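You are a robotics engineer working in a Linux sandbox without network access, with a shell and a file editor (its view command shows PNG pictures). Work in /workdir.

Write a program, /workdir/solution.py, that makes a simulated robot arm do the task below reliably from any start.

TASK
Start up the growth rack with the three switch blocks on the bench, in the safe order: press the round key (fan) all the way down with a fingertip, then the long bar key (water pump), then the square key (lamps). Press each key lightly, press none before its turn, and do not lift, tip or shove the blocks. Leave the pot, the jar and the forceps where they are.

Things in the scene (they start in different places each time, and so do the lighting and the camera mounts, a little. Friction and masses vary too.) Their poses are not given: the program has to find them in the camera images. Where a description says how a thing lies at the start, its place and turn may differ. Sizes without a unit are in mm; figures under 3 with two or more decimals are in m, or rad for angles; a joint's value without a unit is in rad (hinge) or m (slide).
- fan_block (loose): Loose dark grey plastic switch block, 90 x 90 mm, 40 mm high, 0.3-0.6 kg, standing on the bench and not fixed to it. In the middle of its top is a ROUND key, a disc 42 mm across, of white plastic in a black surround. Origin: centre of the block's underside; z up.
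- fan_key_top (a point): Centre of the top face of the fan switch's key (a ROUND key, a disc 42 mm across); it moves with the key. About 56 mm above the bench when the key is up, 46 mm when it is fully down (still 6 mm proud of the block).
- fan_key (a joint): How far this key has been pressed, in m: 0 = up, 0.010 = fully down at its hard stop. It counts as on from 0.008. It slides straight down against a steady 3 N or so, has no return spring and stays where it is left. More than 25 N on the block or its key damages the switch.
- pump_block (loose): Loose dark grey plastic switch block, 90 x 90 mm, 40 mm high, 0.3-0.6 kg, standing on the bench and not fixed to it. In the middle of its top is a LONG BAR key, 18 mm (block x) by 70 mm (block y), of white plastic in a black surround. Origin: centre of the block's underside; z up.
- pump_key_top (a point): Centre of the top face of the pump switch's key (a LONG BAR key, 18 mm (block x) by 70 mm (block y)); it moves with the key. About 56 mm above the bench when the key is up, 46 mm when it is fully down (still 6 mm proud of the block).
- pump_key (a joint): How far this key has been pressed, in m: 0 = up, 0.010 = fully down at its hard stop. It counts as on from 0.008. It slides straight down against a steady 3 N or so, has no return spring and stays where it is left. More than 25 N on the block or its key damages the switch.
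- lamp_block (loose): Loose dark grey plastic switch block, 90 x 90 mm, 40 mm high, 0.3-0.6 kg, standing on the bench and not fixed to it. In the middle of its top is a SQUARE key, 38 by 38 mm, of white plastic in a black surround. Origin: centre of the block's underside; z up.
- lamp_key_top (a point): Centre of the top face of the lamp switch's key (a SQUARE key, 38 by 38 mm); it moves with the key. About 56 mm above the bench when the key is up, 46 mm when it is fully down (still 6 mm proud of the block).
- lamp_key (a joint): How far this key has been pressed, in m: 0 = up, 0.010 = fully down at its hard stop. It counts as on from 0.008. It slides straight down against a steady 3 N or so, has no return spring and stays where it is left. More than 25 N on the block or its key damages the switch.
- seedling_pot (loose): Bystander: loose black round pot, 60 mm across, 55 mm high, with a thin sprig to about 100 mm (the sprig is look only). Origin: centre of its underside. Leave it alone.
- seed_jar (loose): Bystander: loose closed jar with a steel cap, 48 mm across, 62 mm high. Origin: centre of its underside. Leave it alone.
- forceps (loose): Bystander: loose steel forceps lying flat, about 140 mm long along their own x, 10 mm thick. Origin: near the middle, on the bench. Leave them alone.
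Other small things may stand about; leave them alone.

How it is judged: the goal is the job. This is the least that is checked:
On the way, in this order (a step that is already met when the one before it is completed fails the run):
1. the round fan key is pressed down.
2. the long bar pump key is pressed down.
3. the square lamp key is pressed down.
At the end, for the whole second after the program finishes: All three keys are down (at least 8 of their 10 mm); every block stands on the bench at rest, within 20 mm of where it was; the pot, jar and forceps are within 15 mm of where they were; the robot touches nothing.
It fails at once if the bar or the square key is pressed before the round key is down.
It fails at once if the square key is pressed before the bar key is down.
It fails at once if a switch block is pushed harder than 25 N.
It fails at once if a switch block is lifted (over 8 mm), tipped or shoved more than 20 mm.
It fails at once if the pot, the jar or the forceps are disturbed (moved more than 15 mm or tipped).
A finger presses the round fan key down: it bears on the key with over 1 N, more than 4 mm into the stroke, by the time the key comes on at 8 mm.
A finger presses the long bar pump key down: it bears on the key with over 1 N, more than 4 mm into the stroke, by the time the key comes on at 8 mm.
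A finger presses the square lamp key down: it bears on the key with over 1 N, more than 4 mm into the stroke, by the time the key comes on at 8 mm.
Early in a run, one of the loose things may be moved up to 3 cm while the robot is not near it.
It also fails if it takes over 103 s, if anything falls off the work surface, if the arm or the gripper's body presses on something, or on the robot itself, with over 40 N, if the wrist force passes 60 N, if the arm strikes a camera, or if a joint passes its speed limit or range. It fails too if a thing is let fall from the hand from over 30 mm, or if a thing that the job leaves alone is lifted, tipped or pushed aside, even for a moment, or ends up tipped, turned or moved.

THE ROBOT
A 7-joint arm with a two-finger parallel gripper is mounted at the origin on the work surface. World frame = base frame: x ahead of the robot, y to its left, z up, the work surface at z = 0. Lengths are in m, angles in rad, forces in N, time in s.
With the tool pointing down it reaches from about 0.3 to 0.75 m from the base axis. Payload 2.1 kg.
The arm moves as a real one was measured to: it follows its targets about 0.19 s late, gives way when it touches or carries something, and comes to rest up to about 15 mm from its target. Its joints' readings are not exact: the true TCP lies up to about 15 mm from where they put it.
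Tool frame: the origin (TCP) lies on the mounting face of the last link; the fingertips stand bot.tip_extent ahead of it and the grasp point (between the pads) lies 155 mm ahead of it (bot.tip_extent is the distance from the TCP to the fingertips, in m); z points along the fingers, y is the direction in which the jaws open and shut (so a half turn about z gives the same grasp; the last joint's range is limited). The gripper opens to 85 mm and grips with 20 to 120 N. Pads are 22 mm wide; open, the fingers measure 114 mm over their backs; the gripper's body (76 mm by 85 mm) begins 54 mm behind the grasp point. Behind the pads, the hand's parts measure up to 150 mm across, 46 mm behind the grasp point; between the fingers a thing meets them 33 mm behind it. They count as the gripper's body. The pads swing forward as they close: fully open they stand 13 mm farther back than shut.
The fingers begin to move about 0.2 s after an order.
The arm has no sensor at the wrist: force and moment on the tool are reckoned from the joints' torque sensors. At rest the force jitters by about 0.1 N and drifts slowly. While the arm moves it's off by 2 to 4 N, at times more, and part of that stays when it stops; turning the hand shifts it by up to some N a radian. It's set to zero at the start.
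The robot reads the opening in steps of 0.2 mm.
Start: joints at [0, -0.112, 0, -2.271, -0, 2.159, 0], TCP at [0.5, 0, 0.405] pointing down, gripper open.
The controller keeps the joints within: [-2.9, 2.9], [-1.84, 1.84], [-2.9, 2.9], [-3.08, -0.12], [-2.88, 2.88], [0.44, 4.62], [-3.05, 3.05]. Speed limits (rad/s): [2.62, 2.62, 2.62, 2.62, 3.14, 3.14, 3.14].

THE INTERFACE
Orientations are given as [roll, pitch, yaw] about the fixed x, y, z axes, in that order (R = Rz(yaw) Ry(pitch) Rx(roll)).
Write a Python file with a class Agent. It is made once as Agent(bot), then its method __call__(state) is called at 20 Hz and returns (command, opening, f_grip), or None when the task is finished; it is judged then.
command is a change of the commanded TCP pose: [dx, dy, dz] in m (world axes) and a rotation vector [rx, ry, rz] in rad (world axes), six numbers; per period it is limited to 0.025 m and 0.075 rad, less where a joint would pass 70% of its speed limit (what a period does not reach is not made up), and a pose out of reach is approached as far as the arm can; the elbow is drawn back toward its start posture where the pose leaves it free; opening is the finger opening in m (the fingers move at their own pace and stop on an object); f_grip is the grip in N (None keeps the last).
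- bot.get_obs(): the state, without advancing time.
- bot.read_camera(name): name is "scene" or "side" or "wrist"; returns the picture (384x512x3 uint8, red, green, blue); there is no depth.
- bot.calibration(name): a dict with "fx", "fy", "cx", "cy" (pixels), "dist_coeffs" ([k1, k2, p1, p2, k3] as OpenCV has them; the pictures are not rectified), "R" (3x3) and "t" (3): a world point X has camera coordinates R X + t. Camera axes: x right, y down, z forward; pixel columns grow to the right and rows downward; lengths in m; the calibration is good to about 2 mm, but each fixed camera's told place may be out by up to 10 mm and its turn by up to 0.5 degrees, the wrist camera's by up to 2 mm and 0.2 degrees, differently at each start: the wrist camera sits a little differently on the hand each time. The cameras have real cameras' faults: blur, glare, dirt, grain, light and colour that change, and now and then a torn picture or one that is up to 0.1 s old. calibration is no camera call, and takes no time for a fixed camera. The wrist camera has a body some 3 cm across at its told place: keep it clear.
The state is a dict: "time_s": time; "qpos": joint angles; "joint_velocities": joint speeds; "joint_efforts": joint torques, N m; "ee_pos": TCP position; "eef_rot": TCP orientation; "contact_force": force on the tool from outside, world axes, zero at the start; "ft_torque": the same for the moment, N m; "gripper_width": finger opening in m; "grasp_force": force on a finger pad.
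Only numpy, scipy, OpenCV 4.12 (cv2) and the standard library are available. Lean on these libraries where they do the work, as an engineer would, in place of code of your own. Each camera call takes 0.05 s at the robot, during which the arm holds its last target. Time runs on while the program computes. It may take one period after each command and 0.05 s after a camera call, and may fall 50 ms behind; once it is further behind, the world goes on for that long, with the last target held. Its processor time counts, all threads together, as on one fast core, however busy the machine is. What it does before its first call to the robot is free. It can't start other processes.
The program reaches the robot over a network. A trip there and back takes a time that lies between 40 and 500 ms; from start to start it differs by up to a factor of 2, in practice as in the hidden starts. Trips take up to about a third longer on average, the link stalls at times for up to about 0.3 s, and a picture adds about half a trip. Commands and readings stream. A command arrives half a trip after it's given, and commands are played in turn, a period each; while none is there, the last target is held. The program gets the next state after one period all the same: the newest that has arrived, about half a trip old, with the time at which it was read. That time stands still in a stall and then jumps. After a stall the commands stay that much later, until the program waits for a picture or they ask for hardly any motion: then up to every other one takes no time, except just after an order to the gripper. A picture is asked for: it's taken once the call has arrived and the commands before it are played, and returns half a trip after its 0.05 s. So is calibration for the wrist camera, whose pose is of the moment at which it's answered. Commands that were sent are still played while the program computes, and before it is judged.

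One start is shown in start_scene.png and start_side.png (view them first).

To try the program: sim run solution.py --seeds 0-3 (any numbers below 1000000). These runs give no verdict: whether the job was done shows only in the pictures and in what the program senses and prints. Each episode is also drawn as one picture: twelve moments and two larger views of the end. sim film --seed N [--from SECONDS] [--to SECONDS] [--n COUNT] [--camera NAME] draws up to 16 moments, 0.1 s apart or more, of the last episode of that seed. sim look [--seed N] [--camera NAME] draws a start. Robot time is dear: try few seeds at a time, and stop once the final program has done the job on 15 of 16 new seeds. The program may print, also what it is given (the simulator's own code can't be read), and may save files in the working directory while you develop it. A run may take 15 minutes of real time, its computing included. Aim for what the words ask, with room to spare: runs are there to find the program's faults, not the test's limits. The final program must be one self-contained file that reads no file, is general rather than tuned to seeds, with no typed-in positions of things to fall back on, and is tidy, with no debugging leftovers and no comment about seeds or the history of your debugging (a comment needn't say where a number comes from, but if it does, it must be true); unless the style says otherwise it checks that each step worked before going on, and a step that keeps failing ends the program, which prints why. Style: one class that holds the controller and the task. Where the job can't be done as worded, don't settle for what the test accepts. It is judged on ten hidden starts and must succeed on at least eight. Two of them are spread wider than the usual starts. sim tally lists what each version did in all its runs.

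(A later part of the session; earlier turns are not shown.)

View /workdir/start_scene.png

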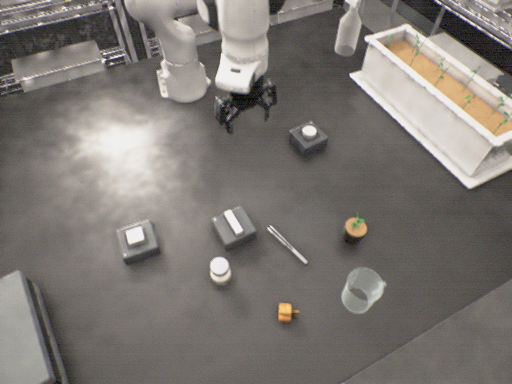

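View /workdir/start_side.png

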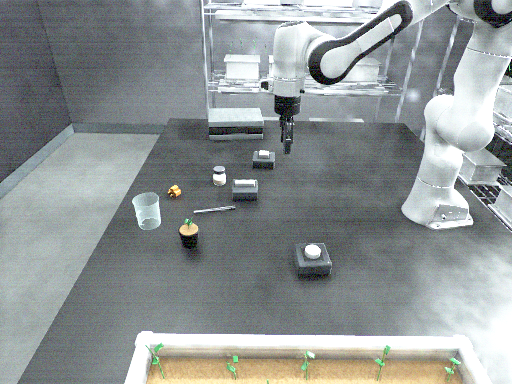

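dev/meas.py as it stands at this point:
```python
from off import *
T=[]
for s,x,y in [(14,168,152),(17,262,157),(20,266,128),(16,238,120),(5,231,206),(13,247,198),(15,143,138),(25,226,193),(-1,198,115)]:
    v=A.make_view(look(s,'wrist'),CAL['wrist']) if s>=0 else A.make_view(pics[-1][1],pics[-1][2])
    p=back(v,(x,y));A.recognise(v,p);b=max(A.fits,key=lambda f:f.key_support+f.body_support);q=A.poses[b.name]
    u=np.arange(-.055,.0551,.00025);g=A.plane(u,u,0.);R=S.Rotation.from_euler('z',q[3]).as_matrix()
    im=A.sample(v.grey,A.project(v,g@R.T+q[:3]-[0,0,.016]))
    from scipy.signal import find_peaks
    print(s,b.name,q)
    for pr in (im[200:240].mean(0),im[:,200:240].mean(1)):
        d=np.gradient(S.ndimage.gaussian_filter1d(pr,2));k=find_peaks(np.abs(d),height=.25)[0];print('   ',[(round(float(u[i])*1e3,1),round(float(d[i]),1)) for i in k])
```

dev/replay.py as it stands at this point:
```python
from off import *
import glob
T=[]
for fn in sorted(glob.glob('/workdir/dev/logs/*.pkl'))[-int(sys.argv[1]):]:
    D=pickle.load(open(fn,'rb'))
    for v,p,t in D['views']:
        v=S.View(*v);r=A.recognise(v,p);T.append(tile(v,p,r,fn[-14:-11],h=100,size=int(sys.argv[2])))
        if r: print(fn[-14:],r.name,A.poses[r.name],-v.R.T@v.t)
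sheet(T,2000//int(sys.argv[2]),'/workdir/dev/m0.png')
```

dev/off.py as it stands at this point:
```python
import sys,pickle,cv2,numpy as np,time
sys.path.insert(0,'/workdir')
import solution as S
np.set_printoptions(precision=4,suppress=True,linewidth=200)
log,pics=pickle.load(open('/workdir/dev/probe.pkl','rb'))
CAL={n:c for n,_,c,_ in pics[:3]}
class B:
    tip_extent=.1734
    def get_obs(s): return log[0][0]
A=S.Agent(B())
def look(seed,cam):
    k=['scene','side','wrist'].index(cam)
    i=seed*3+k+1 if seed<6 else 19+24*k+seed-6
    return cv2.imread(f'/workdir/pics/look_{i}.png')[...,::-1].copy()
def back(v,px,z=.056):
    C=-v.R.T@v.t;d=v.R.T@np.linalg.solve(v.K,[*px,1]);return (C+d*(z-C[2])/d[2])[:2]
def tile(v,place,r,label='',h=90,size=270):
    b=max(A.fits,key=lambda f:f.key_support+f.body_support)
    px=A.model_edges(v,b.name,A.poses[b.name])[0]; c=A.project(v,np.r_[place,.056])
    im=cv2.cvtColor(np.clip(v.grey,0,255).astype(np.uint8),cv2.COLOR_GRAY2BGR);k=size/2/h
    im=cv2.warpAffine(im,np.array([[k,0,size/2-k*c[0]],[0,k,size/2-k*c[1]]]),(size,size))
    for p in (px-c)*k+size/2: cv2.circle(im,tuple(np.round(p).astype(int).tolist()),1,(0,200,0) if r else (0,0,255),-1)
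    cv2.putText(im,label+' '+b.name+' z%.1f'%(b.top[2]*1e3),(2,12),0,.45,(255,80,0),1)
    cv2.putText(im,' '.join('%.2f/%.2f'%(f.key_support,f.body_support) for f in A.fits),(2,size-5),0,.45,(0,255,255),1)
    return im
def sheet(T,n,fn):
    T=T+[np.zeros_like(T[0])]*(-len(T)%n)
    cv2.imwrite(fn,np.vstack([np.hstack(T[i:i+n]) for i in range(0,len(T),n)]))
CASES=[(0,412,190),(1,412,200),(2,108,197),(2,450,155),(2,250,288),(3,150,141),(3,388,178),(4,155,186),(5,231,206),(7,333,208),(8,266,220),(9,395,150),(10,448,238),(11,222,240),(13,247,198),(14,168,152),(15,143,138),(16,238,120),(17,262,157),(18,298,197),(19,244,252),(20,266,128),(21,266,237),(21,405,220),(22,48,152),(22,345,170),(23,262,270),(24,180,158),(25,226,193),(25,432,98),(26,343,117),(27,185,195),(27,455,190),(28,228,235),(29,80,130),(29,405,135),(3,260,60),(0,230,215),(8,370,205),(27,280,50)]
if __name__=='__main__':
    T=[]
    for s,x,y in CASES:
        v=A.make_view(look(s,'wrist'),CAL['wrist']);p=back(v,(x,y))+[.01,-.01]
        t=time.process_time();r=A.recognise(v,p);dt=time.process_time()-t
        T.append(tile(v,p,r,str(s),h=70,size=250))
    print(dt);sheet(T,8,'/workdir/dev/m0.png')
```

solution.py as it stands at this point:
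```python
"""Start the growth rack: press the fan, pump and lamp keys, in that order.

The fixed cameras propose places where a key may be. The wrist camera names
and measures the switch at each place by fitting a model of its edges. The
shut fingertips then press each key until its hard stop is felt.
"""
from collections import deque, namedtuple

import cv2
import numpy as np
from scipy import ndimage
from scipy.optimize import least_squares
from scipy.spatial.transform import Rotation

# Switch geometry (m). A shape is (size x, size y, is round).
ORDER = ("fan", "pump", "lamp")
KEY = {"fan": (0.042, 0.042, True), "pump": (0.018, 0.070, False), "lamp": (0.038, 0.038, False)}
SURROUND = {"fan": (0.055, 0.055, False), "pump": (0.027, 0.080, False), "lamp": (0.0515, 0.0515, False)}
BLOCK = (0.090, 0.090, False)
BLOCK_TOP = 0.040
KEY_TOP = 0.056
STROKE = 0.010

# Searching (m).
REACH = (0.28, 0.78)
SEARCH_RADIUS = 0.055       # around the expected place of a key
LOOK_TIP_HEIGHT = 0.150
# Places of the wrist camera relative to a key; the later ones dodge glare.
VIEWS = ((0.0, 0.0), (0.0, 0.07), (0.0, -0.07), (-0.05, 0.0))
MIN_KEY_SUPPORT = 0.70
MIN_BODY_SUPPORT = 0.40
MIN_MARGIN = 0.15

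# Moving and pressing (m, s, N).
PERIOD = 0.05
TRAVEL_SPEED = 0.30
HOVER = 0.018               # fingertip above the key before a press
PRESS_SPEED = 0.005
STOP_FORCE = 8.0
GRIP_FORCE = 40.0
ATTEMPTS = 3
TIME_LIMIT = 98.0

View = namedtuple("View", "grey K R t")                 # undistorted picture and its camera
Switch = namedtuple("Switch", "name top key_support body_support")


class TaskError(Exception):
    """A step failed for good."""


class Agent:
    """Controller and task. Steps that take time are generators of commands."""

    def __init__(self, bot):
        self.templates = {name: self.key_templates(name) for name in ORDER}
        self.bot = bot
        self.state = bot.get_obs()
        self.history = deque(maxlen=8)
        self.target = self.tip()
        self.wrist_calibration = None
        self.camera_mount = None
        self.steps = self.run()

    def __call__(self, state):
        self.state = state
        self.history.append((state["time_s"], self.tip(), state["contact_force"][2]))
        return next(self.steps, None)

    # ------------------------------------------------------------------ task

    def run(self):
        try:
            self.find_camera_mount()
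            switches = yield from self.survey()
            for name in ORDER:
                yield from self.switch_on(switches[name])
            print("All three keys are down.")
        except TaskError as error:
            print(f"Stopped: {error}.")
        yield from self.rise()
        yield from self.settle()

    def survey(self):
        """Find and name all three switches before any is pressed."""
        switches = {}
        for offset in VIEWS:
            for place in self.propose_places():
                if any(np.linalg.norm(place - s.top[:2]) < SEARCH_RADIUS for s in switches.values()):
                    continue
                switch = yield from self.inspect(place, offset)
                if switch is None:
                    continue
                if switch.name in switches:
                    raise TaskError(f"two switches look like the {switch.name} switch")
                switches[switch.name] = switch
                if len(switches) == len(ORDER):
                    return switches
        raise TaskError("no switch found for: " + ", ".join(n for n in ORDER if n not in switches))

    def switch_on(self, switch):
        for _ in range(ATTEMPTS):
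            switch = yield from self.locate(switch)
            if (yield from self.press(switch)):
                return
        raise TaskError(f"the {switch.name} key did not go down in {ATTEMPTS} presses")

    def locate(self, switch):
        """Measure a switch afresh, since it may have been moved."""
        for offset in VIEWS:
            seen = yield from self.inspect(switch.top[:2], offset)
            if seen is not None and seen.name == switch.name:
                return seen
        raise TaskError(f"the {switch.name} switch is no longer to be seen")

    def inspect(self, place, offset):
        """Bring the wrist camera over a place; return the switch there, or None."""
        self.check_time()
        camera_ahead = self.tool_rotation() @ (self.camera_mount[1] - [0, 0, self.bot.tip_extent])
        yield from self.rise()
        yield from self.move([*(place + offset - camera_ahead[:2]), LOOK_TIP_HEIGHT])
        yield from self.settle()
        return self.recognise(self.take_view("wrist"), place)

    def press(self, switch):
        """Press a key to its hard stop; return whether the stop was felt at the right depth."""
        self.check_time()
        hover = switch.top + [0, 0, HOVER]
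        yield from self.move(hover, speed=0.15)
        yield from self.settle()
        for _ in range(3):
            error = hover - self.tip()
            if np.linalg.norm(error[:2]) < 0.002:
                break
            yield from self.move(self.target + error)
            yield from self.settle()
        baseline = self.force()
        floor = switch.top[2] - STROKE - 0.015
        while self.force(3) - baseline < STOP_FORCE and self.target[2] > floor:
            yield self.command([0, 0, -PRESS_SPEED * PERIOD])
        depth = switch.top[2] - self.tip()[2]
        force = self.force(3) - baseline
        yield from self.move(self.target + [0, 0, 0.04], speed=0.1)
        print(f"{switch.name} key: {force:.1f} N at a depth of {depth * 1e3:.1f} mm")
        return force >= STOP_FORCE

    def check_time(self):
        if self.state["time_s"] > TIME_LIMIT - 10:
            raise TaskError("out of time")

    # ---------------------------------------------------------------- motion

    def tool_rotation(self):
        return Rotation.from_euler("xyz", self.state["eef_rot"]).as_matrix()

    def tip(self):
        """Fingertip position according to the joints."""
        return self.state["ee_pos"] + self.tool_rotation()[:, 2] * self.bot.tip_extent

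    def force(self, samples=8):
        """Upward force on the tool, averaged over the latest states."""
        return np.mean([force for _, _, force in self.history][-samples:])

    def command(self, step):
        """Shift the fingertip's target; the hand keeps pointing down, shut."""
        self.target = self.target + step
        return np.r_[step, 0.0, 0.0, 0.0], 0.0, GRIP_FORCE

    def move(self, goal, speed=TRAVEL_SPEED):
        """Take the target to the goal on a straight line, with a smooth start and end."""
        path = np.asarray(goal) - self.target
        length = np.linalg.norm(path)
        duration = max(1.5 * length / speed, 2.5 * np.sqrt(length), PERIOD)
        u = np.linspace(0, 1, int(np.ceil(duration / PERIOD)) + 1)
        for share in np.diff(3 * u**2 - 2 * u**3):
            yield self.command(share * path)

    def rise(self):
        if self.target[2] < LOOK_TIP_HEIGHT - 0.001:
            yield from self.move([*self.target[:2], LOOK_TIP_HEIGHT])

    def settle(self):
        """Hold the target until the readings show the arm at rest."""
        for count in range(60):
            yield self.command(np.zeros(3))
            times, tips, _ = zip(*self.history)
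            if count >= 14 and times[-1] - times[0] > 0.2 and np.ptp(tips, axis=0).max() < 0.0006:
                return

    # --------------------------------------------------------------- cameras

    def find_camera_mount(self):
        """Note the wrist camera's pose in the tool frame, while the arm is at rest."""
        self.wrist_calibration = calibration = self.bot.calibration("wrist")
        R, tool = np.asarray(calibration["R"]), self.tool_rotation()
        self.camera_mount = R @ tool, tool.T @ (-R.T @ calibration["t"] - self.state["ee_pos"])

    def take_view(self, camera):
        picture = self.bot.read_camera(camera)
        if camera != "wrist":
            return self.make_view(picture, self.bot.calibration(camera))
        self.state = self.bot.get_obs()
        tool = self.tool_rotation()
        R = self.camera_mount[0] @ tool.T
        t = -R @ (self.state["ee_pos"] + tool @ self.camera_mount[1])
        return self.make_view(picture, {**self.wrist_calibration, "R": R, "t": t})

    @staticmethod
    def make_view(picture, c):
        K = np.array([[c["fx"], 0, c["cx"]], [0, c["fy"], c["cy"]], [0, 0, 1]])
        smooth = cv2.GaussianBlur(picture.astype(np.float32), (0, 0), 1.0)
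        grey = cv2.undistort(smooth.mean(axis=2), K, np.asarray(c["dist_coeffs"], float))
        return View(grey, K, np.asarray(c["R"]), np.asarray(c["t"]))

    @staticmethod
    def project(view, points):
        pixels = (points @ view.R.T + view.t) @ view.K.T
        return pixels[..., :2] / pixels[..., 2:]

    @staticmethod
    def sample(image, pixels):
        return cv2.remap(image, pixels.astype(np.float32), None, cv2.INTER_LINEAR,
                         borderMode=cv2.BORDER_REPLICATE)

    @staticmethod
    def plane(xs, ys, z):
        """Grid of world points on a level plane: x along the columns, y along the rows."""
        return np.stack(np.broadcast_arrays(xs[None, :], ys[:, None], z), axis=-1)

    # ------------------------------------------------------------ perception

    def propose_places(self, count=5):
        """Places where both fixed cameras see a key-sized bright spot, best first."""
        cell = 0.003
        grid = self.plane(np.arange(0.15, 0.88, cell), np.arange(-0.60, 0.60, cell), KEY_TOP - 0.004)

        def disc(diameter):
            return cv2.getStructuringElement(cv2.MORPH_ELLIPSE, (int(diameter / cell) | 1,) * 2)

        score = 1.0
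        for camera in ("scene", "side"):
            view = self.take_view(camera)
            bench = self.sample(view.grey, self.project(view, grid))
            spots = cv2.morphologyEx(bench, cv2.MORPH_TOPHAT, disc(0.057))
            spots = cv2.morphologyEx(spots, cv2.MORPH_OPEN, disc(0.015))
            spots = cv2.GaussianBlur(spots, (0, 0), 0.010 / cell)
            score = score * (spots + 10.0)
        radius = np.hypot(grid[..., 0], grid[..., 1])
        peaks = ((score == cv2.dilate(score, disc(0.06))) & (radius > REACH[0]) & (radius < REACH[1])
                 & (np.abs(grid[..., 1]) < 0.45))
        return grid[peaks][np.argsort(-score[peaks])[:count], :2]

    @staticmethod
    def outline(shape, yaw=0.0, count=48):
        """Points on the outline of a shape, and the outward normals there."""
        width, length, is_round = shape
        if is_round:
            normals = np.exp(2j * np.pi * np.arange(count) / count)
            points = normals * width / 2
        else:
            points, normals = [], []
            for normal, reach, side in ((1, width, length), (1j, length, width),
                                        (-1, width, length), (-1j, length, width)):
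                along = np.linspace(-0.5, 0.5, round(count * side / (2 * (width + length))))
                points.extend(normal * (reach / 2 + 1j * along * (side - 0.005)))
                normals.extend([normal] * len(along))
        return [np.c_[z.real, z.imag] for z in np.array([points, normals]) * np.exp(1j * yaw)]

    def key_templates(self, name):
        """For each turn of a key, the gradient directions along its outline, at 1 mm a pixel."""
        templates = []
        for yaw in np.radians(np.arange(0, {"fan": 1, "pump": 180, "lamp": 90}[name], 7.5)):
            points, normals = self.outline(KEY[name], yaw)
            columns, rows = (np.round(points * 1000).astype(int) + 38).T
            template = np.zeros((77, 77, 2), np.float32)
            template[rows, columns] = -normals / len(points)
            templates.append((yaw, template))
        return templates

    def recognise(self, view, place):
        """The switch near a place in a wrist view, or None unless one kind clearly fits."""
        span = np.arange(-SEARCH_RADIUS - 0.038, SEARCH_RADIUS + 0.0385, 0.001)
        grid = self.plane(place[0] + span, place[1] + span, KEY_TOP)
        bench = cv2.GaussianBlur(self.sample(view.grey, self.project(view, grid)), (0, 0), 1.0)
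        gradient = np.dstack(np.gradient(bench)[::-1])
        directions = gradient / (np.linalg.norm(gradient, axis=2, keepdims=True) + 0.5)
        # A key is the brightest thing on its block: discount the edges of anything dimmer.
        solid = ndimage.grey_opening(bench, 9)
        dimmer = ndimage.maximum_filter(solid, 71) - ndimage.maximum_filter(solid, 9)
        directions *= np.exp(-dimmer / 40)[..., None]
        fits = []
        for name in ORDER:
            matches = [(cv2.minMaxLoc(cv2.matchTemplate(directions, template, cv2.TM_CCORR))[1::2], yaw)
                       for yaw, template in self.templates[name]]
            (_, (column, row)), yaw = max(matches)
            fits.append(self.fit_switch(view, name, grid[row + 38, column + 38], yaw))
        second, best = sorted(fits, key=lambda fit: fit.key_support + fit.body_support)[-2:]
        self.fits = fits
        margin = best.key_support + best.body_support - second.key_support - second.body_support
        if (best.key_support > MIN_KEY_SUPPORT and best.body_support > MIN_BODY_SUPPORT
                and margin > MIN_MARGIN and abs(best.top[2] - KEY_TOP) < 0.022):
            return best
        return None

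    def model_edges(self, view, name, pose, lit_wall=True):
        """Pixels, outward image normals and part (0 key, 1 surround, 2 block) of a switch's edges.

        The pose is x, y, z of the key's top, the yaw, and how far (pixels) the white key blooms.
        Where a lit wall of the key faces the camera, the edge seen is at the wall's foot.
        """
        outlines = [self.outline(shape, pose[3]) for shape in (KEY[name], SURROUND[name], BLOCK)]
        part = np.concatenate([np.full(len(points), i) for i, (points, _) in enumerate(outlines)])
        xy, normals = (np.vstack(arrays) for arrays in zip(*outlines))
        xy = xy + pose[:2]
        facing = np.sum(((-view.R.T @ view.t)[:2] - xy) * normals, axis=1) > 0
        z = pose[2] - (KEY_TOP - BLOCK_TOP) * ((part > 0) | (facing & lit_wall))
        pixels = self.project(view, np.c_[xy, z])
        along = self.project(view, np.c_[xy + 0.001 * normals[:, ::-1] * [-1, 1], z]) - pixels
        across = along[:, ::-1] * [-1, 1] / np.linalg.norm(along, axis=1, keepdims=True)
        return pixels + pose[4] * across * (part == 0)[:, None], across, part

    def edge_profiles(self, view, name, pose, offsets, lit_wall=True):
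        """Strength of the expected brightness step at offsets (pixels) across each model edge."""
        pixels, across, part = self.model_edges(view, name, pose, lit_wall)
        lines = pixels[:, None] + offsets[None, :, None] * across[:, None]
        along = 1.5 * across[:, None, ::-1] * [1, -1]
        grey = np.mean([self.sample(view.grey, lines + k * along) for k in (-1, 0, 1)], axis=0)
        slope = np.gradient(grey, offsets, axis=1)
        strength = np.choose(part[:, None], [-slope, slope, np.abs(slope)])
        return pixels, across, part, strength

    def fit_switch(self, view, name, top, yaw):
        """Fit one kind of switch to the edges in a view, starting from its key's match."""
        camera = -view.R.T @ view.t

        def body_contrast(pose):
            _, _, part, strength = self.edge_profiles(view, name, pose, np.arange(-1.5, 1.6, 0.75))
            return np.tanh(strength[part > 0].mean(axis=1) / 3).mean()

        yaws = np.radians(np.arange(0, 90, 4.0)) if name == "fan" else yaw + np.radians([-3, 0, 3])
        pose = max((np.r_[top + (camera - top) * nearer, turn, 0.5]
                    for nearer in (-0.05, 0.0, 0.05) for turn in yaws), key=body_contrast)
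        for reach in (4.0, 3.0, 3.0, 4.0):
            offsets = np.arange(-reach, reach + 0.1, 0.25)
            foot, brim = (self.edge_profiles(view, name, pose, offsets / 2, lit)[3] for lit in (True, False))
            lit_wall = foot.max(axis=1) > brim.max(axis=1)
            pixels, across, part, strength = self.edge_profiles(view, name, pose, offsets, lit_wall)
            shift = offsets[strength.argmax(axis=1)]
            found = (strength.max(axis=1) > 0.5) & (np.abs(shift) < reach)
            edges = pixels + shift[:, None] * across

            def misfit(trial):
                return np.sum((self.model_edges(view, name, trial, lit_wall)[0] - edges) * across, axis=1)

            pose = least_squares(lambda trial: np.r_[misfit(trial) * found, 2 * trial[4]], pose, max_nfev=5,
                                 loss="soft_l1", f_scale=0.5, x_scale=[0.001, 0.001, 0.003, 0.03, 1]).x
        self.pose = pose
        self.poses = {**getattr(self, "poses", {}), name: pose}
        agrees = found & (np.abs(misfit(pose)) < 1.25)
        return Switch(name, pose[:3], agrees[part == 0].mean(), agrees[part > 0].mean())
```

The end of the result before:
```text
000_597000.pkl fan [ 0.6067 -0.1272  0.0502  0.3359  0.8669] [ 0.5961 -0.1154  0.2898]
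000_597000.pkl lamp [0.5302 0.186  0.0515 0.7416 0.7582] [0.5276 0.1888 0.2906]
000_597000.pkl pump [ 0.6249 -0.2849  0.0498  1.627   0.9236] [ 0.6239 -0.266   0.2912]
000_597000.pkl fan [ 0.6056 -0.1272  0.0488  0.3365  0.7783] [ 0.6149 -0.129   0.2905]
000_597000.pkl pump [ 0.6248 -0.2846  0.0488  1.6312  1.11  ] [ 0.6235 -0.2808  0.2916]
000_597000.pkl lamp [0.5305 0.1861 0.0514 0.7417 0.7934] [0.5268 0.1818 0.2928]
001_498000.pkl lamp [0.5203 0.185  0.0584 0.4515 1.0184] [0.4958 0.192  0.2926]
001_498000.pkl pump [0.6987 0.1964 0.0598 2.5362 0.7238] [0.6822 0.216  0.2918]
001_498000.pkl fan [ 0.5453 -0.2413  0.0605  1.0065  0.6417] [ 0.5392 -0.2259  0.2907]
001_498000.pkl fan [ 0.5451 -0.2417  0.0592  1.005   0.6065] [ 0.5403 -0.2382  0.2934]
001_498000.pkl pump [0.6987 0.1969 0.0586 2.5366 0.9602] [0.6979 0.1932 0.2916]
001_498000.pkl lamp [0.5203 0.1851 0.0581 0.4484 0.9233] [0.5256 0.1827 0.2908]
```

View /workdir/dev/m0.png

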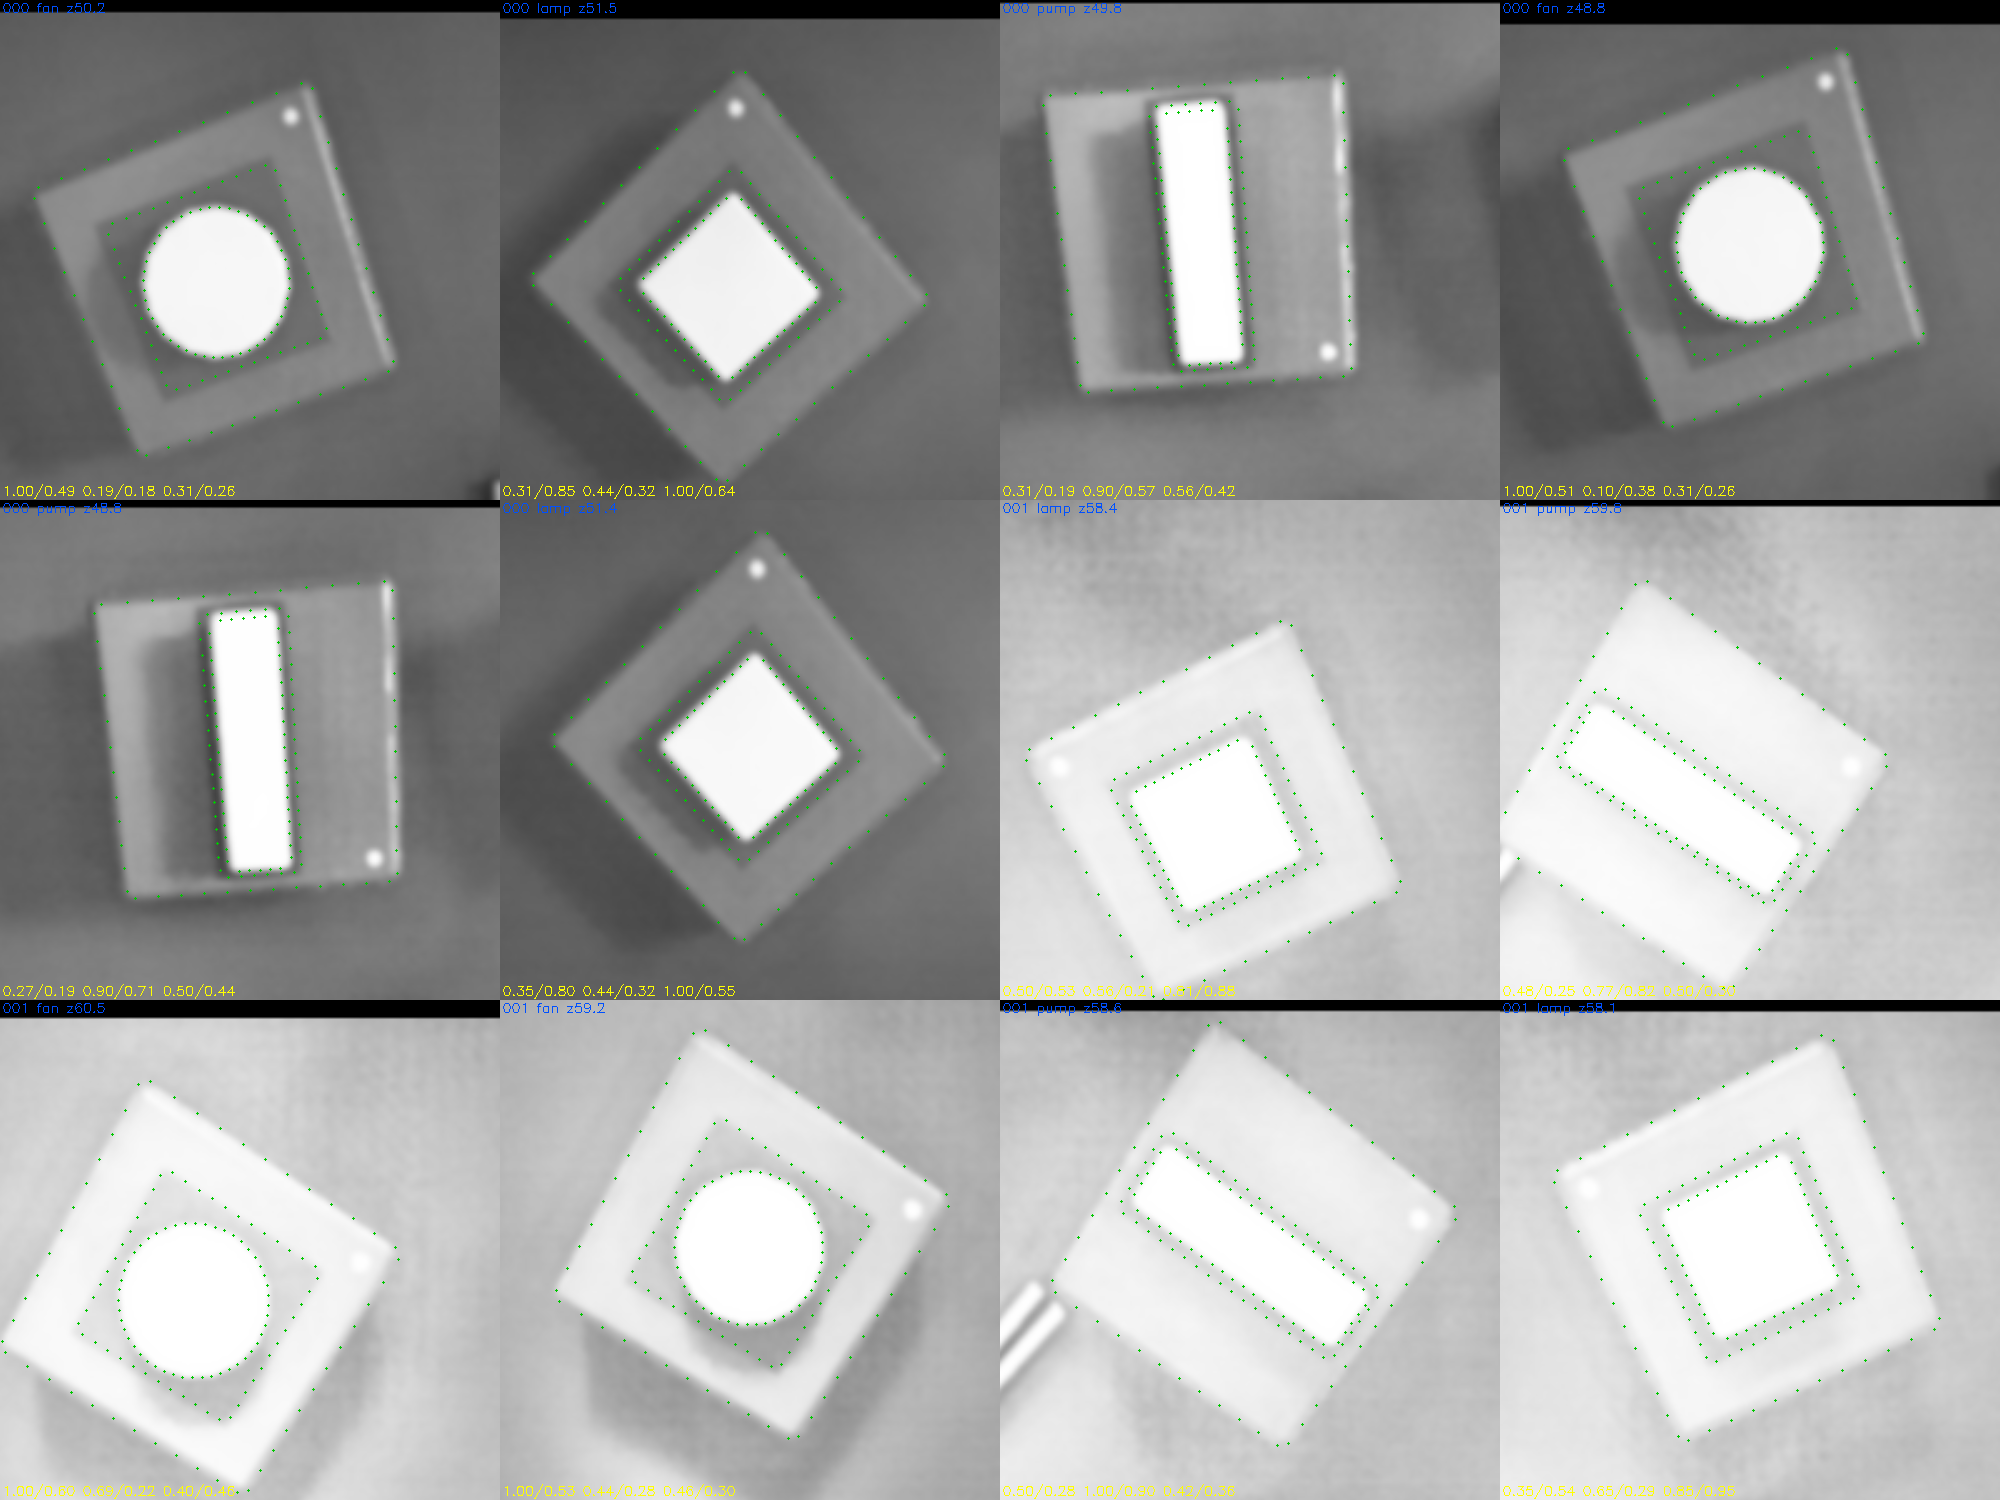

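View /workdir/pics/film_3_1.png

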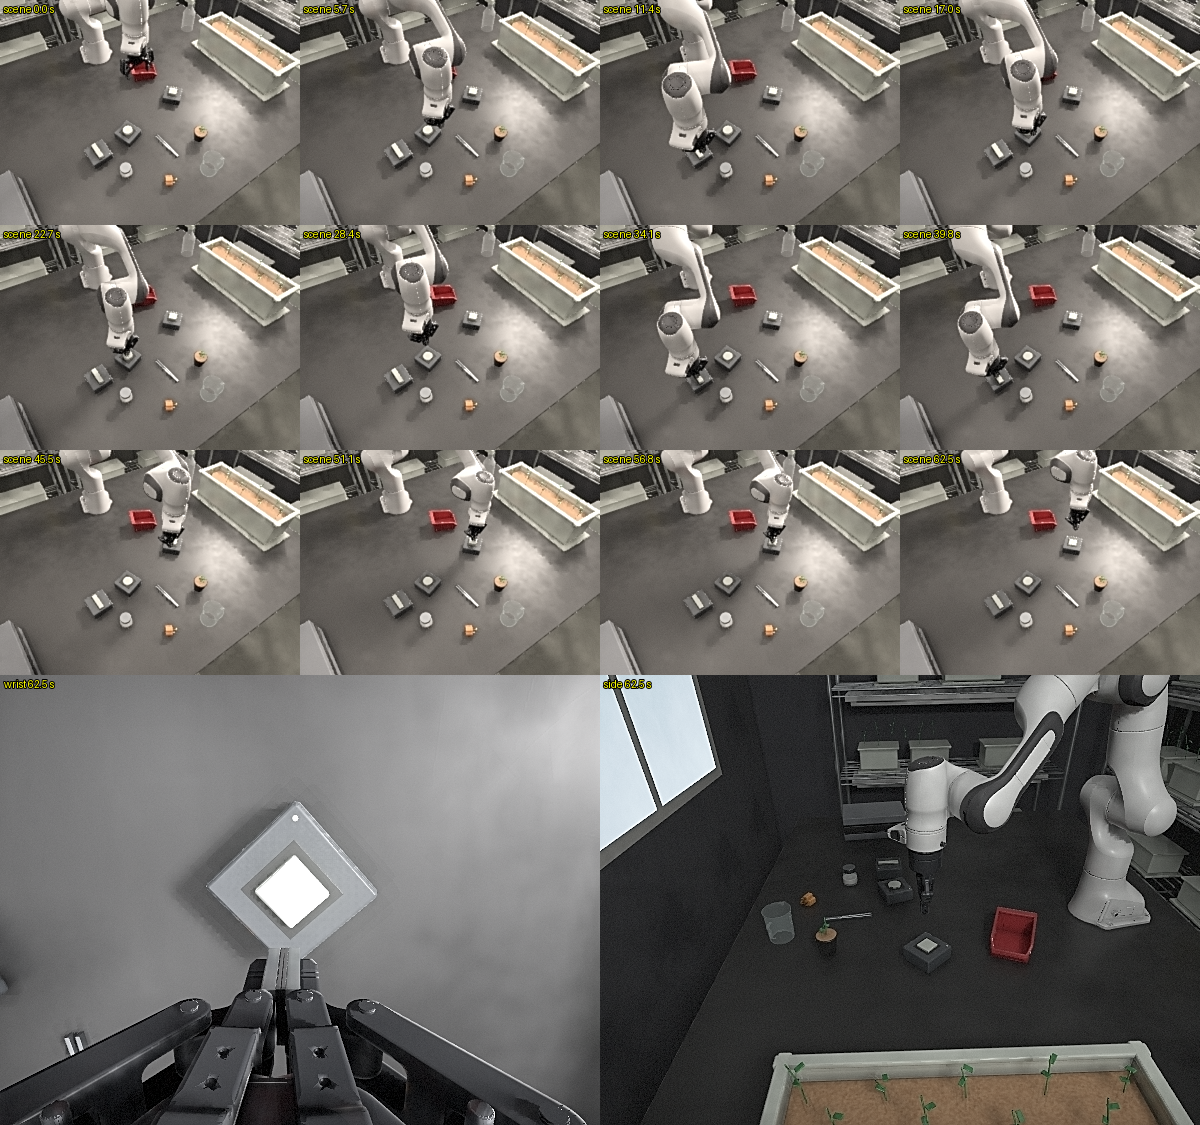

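```bash
cd /workdir; cat > dev/meas.py <<'E'
from off import *
import glob
from scipy.signal import find_peaks
for fn in sorted(glob.glob('/workdir/dev/logs/*.pkl')):
  D=pickle.load(open(fn,'rb'));Z={}
  for name,top,a,b in D['marks']:
    Z[name]=min((s['ee_pos']+S.Rotation.from_euler('xyz',s['eef_rot']).as_matrix()[:,2]*.1734)[2] for s,_ in D['log'][a:b+20])+.01
  for v,p,t in D['views'][-3:]:
    v=S.View(*v);b=A.recognise(v,p);q=A.poses[b.name].copy();z=q[2];q[2]=Z[b.name]
    u=np.arange(-.055,.0551,.00025);g=A.plane(u,u,0.);R=S.Rotation.from_euler('z',q[3]).as_matrix()
    print(fn[-14:],b.name,z,q[2])
    for dz in (0,.016):
      im=A.sample(v.grey,A.project(v,g@R.T+q[:3]-[0,0,dz]))
      for pr in (im[200:240].mean(0),im[:,200:240].mean(1)):
        d=np.gradient(S.ndimage.gaussian_filter1d(pr,2))
        if dz==0: print('   key',(u[d.argmin()]-u[d.argmax()])*1e3);continue
        k=find_peaks(np.abs(d),height=.5)[0];print('   ',[(round(float(u[i])*1e3,1),round(float(d[i]),1)) for i in k])
E
cd dev; python3 meas.py
```

```text
000_597000.pkl fan 0.0487846717266655 0.061660938106281114
   key 40.500000000000036
   key 40.250000000000036
    [(-41.2, 3.0), (-27.7, -2.1), (-21.7, 11.7), (21.5, -12.0), (28.8, 1.7), (43.0, -2.3)]
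    [(-43.0, 2.3), (-38.5, -0.7), (-29.2, -1.0), (-21.7, 12.1), (21.8, -12.6), (26.0, 2.1), (39.3, 3.5), (42.5, -4.8)]
000_597000.pkl pump 0.04884297803751386 0.062249821856096836
   key 18.250000000000018
   key 69.50000000000006
    [(-42.5, 6.0), (-31.2, -1.9), (-24.0, -0.9), (-13.5, -2.6), (-9.5, 15.8), (10.0, -14.5), (12.8, 2.6), (21.8, 0.7), (27.5, 0.6), (40.3, 3.7), (43.5, -7.6)]
    [(-48.0, -1.1), (-42.2, 3.6), (-39.2, -2.5), (-36.2, 13.5), (38.3, -13.1), (40.8, 1.6), (42.8, -2.6), (53.8, 0.5)]
000_597000.pkl lamp 0.051408790401296096 0.06123000660056737
   key 37.750000000000036
   key 37.750000000000036
    [(-54.0, -0.6), (-42.5, 3.3), (-32.7, -0.6), (-26.2, -2.3), (-20.2, 12.4), (20.0, -12.8), (25.3, 2.3), (42.3, -2.2)]
    [(-43.2, 4.1), (-33.2, -2.2), (-26.7, -0.8), (-19.7, 12.6), (20.3, -13.8), (24.8, 2.2), (39.3, 0.9), (42.8, -3.4)]
001_498000.pkl fan 0.05924898728136924 0.061454299957558904
   key 42.000000000000036
   key 62.75000000000006
    [(-45.0, 3.6), (-27.7, -2.4), (-22.2, 5.3), (22.8, -7.6), (28.3, 4.0), (44.0, -4.7)]
    [(-43.2, 4.7), (-35.2, -1.4), (-29.0, -2.6), (-22.7, 8.2), (22.0, -5.5), (27.0, 2.5), (44.5, -6.2)]
001_498000.pkl pump 0.05855831694022665 0.06262600393933172
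   key 50.00000000000004
   key 70.25000000000006
    [(-45.0, 2.3), (-42.7, 1.8), (-13.5, -1.4), (-9.7, 3.6), (10.5, -3.7), (13.3, 1.4), (43.8, -4.3)]
    [(-44.7, 2.6), (-40.5, -1.2), (-37.7, 4.7), (37.5, -4.1), (40.3, 1.4), (44.5, -2.7)]
001_498000.pkl lamp 0.05806318027651341 0.061133537264408254
   key 60.00000000000006
   key 38.750000000000036
    [(-53.2, 0.6), (-48.7, -0.5), (-44.2, 4.5), (-40.7, -0.7), (-25.0, -2.0), (-21.7, 3.9), (20.0, -3.9), (25.8, 1.2), (36.5, 0.7), (44.8, -2.6)]
    [(-44.7, 1.7), (-42.5, 1.2), (-25.7, -1.8), (-20.2, 3.3), (21.3, -4.2), (25.8, 2.3), (44.0, -3.0), (49.3, 0.5)]
```

```bash
cd /workdir; python3 - <<'E'
s=open('solution.py').read()
def rep(a,b):
    global s
    assert s.count(a)==1,a
    s=s.replace(a,b)
def between(a,b,new):
    global s
    i=s.index(a);j=s.index(b,i);s=s[:i]+new+s[j:]
between("# Switch geometry","class TaskError",'''ORDER = ("fan", "pump", "lamp")

# Switch geometry (m). A shape is (size x, size y, is round). The surrounds and the
# block's top face (inside its bevel) were measured in wrist pictures.
KEY = {"fan": (0.042, 0.042, True), "pump": (0.018, 0.070, False), "lamp": (0.038, 0.038, False)}
SURROUND = {"fan": (0.056, 0.056, False), "pump": (0.0265, 0.0805, False), "lamp": (0.0515, 0.0515, False)}
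BLOCK = (0.0875, 0.0875, False)
BLOCK_TOP = 0.040
KEY_TOP = 0.056
STROKE = 0.010

# Searching (m). A support is the share of a model's edges that the picture confirms.
REACH = (0.30, 0.80)
HALF_WIDTH = 0.45           # of the searched area, to either side of the base
SEARCH_RADIUS = 0.055       # around the expected place of a key
TRAVEL_HEIGHT = 0.160       # of the fingertip, also while looking
# Places of the wrist camera relative to a key; the later ones serve to dodge glare.
VIEWS = ((-0.015, 0.0), (-0.015, 0.08), (-0.015, -0.08), (-0.06, 0.0))
MIN_KEY_SUPPORT = 0.70
MIN_BODY_SUPPORT = 0.45
MIN_MARGIN = 0.15           # of the best kind of switch over the next

# Moving and pressing (m, s, N).
PERIOD = 0.05
TRAVEL_SPEED = 0.30
HOVER = 0.034               # fingertip above the key before a press
PRESS_SPEEDS = (0.004, 0.013)
CENTRING_GAIN = 0.8
STOP_FORCE = 8.5            # well above a key's 3 N and well below the 25 N that damage it
MIN_SLIDE_FORCE = 1.2
GRIP_FORCE = 40.0
ATTEMPTS = 3
LAST_START = 90.0           # no look or press begins after this time

View = namedtuple("View", "grey K R t")     # an undistorted picture and its camera
Switch = namedtuple("Switch", "name top key_support body_support")
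Sample = namedtuple("Sample", "time tip force")


''')
rep('''self.history.append((state["time_s"], self.tip(), state["contact_force"][2]))''','''self.history.append(Sample(state["time_s"], self.tip(), state["contact_force"][2]))''')
between("                if switch is None:","    def inspect",'''                if switch is not None:
                    switches[switch.name] = max(switch, switches.get(switch.name, switch), key=self.support)
                if len(switches) == len(ORDER):
                    return switches
        raise TaskError("no switch found for: " + ", ".join(n for n in ORDER if n not in switches))

    def switch_on(self, switch):
        """Press a key until touch confirms that it is all the way down."""
        for attempt in range(ATTEMPTS):
            switch = yield from self.locate(switch)
            stopped, slide_force, depth = yield from self.press(switch)
            print(f"{switch.name} key at {np.round(switch.top, 3)}: slid against {slide_force:.1f} N, "
                  f"{'hard stop' if stopped else 'no stop'} {depth * 1e3:.0f} mm below its seen top")
            # A key that an earlier press left down does not slide again.
            was_down = attempt > 0 and abs(depth - STROKE) < STROKE / 2
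            if stopped and (slide_force > MIN_SLIDE_FORCE or was_down):
                return
        raise TaskError(f"the {switch.name} key was not felt to go down in {ATTEMPTS} presses")

    def locate(self, switch):
        """Measure a switch afresh, as it may have been moved, until two looks in a row agree."""
        for offset in VIEWS:
            for _ in range(2):
                seen = yield from self.inspect(switch.top[:2], offset)
                if seen is None or seen.name != switch.name:
                    break
                if np.linalg.norm(seen.top[:2] - switch.top[:2]) < 0.005:
                    return seen
                switch = seen
        raise TaskError(f"the {switch.name} switch could not be seen clearly again")

''')
between("        yield from self.rise()\n        yield from self.move([*(place","    # ---------------------------------------------------------------- motion",'''        x, y = place + offset - camera_ahead[:2]
        yield from self.rise()
        yield from self.move([max(x, REACH[0]), y, TRAVEL_HEIGHT])
        yield from self.settle()
        return self.recognise(self.take_view("wrist"), place)

    def press(self, switch):
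        """Push down on a key until a hard stop is felt, and lift off again.

        Returns whether there was a stop, the force against which the last 10 mm were
        travelled, and how far below the key's seen top the fingertip got.
        """
        self.check_time()
        if self.state["gripper_width"] > 0.005:
            raise TaskError("the fingers did not shut")
        top = max(switch.top[2], KEY_TOP)
        yield from self.move([*switch.top[:2], top + HOVER], speed=0.15)
        yield from self.settle()
        baseline = self.force()
        trace, stopped = [], False
        while not stopped and self.tip()[2] > top - 0.030 and self.target[2] > top - 0.050:
            force = self.force(3) - baseline
            trace.append((self.tip()[2], force))
            stopped = force > STOP_FORCE and self.at_rest() or force > 1.5 * STOP_FORCE
            # Steer onto the key only while above it, so as not to drag the block.
            clear = self.tip()[2] > top + 0.004 and force < 3.0
            sideways = CENTRING_GAIN * (switch.top - self.tip())[:2] * clear
            speed = np.interp(force, (3.0, STOP_FORCE - 1.5), PRESS_SPEEDS[::-1])
            yield self.command(np.r_[sideways, -speed] * PERIOD)
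        yield from self.rise()
        heights, forces = np.array(trace).T
        to_go = (heights - heights.min()) / STROKE
        sliding, free = forces[(to_go > 0.1) & (to_go < 0.8)], forces[(to_go > 1.2) & (to_go < 2.2)]
        slide_force = np.median(sliding) - np.median(free) if len(sliding) and len(free) else 0.0
        return stopped, slide_force, switch.top[2] - heights.min()

    def check_time(self):
        if self.state["time_s"] > LAST_START:
            raise TaskError("out of time")

''')
rep('''        return np.mean([force for _, _, force in self.history][-samples:])
''','''        return np.mean([sample.force for sample in self.history][-samples:])

    def at_rest(self):
        times, tips, _ = zip(*self.history)
        return times[-1] - times[0] > 0.2 and np.ptp(tips, axis=0).max() < 0.0006
''')
between("    def rise(self):","    # --------------------------------------------------------------- cameras",'''    def rise(self):
        if self.target[2] < TRAVEL_HEIGHT - 0.001:
            yield from self.move([*self.target[:2], TRAVEL_HEIGHT])

    def settle(self):
        """Hold the target for at least the link's delay, until the arm is at rest."""
        for count in range(60):
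            yield self.command(np.zeros(3))
            if count * PERIOD >= 0.7 and self.at_rest():
                break
        if np.linalg.norm(self.tip() - self.target) > 0.025:
            self.target = self.tip()    # the controller cut the move short

''')
rep('''        radius = np.hypot(grid[..., 0], grid[..., 1])
        peaks = ((score == cv2.dilate(score, disc(0.06))) & (radius > REACH[0]) & (radius < REACH[1])
                 & (np.abs(grid[..., 1]) < 0.45))
''','''        x, y = grid[..., 0], grid[..., 1]
        in_reach = (x > REACH[0]) & (np.hypot(x, y) < REACH[1]) & (np.abs(y) < HALF_WIDTH)
        peaks = in_reach & (score == cv2.dilate(score, disc(0.06)))
''')
between("        second, best = sorted","        if (best.key",'''        second, best = sorted(fits, key=self.support)[-2:]
        margin = self.support(best) - self.support(second)
''')
rep('''    def recognise(self''','''    @staticmethod
    def support(switch):
        return switch.key_support + switch.body_support

    def recognise(self''')
rep('''the yaw, and how far (pixels) the white key blooms.
''','''the yaw, and the outward shifts (pixels) that the
        light gives to the key's edges, by bloom, and to the block's, by its bevel.
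''')
rep("        return pixels + pose[4] * across * (part == 0)[:, None], across, part","        return pixels + across * np.array([pose[4], 0.0, pose[5]])[part, None], across, part")
rep("turn, 0.5]","turn, 0.0, 0.0]")
rep("2 * trial[4]], pose, max_nfev=5,","2 * trial[4:]], pose, max_nfev=5,")
rep("0.03, 1]","0.03, 1, 1]")
rep('''        self.pose = pose
        self.poses = {**getattr(self, "poses", {}), name: pose}
''','')
open('solution.py','w').write(s)
s=open('dev/off.py').read()
rep("A=S.Agent(B())","""class AA(S.Agent):
    poses={};F={}
    def model_edges(s,v,n,p,l=True): s.poses[n]=p; return super().model_edges(v,n,p,l)
    def fit_switch(s,v,n,t,y): r=super().fit_switch(v,n,t,y); s.F[n]=r; s.fits=list(s.F.values()); return r
A=AA(B())""")
open('dev/off.py','w').write(s)
E
cd dev; python3 replay.py 2 250; cp m0.png m1.png; python3 off.py
```

View /workdir/dev/m0.png

```text
000_597000.pkl fan [ 0.6064 -0.1269  0.0619  0.3337 -0.6587 -1.642 ] [ 0.5961 -0.1154  0.2898]
000_597000.pkl lamp [ 0.5301  0.1859  0.0608  0.7388 -0.2515 -1.0552] [0.5276 0.1888 0.2906]
000_597000.pkl pump [ 0.6243 -0.2844  0.0582  1.6298  0.4658 -0.4349] [ 0.6239 -0.266   0.2912]
000_597000.pkl fan [ 0.6063 -0.1275  0.062   0.3385 -0.8486 -1.9676] [ 0.6149 -0.129   0.2905]
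000_597000.pkl pump [ 0.6243 -0.2845  0.058   1.6331  0.5455 -0.5203] [ 0.6235 -0.2808  0.2916]
000_597000.pkl lamp [ 0.5304  0.1858  0.0605  0.7387 -0.1549 -1.0972] [0.5268 0.1818 0.2928]
001_498000.pkl lamp [0.5198 0.185  0.0624 0.4528 0.5859 0.5499] [0.4958 0.192  0.2926]
001_498000.pkl pump [0.6985 0.1965 0.0613 2.5339 0.585  1.2105] [0.6822 0.216  0.2918]
001_498000.pkl fan [ 0.5452 -0.2411  0.0629  1.0028  0.3773  0.4604] [ 0.5392 -0.2259  0.2907]
001_498000.pkl fan [ 0.5451 -0.2415  0.0629  1.0082  0.1542 -0.0924] [ 0.5403 -0.2382  0.2934]
001_498000.pkl pump [0.6986 0.1969 0.0605 2.535  0.7712 0.9593] [0.6979 0.1932 0.2916]
001_498000.pkl lamp [0.5203 0.1851 0.0606 0.4484 0.6545 0.9363] [0.5256 0.1827 0.2908]
0.23476375099999913
```

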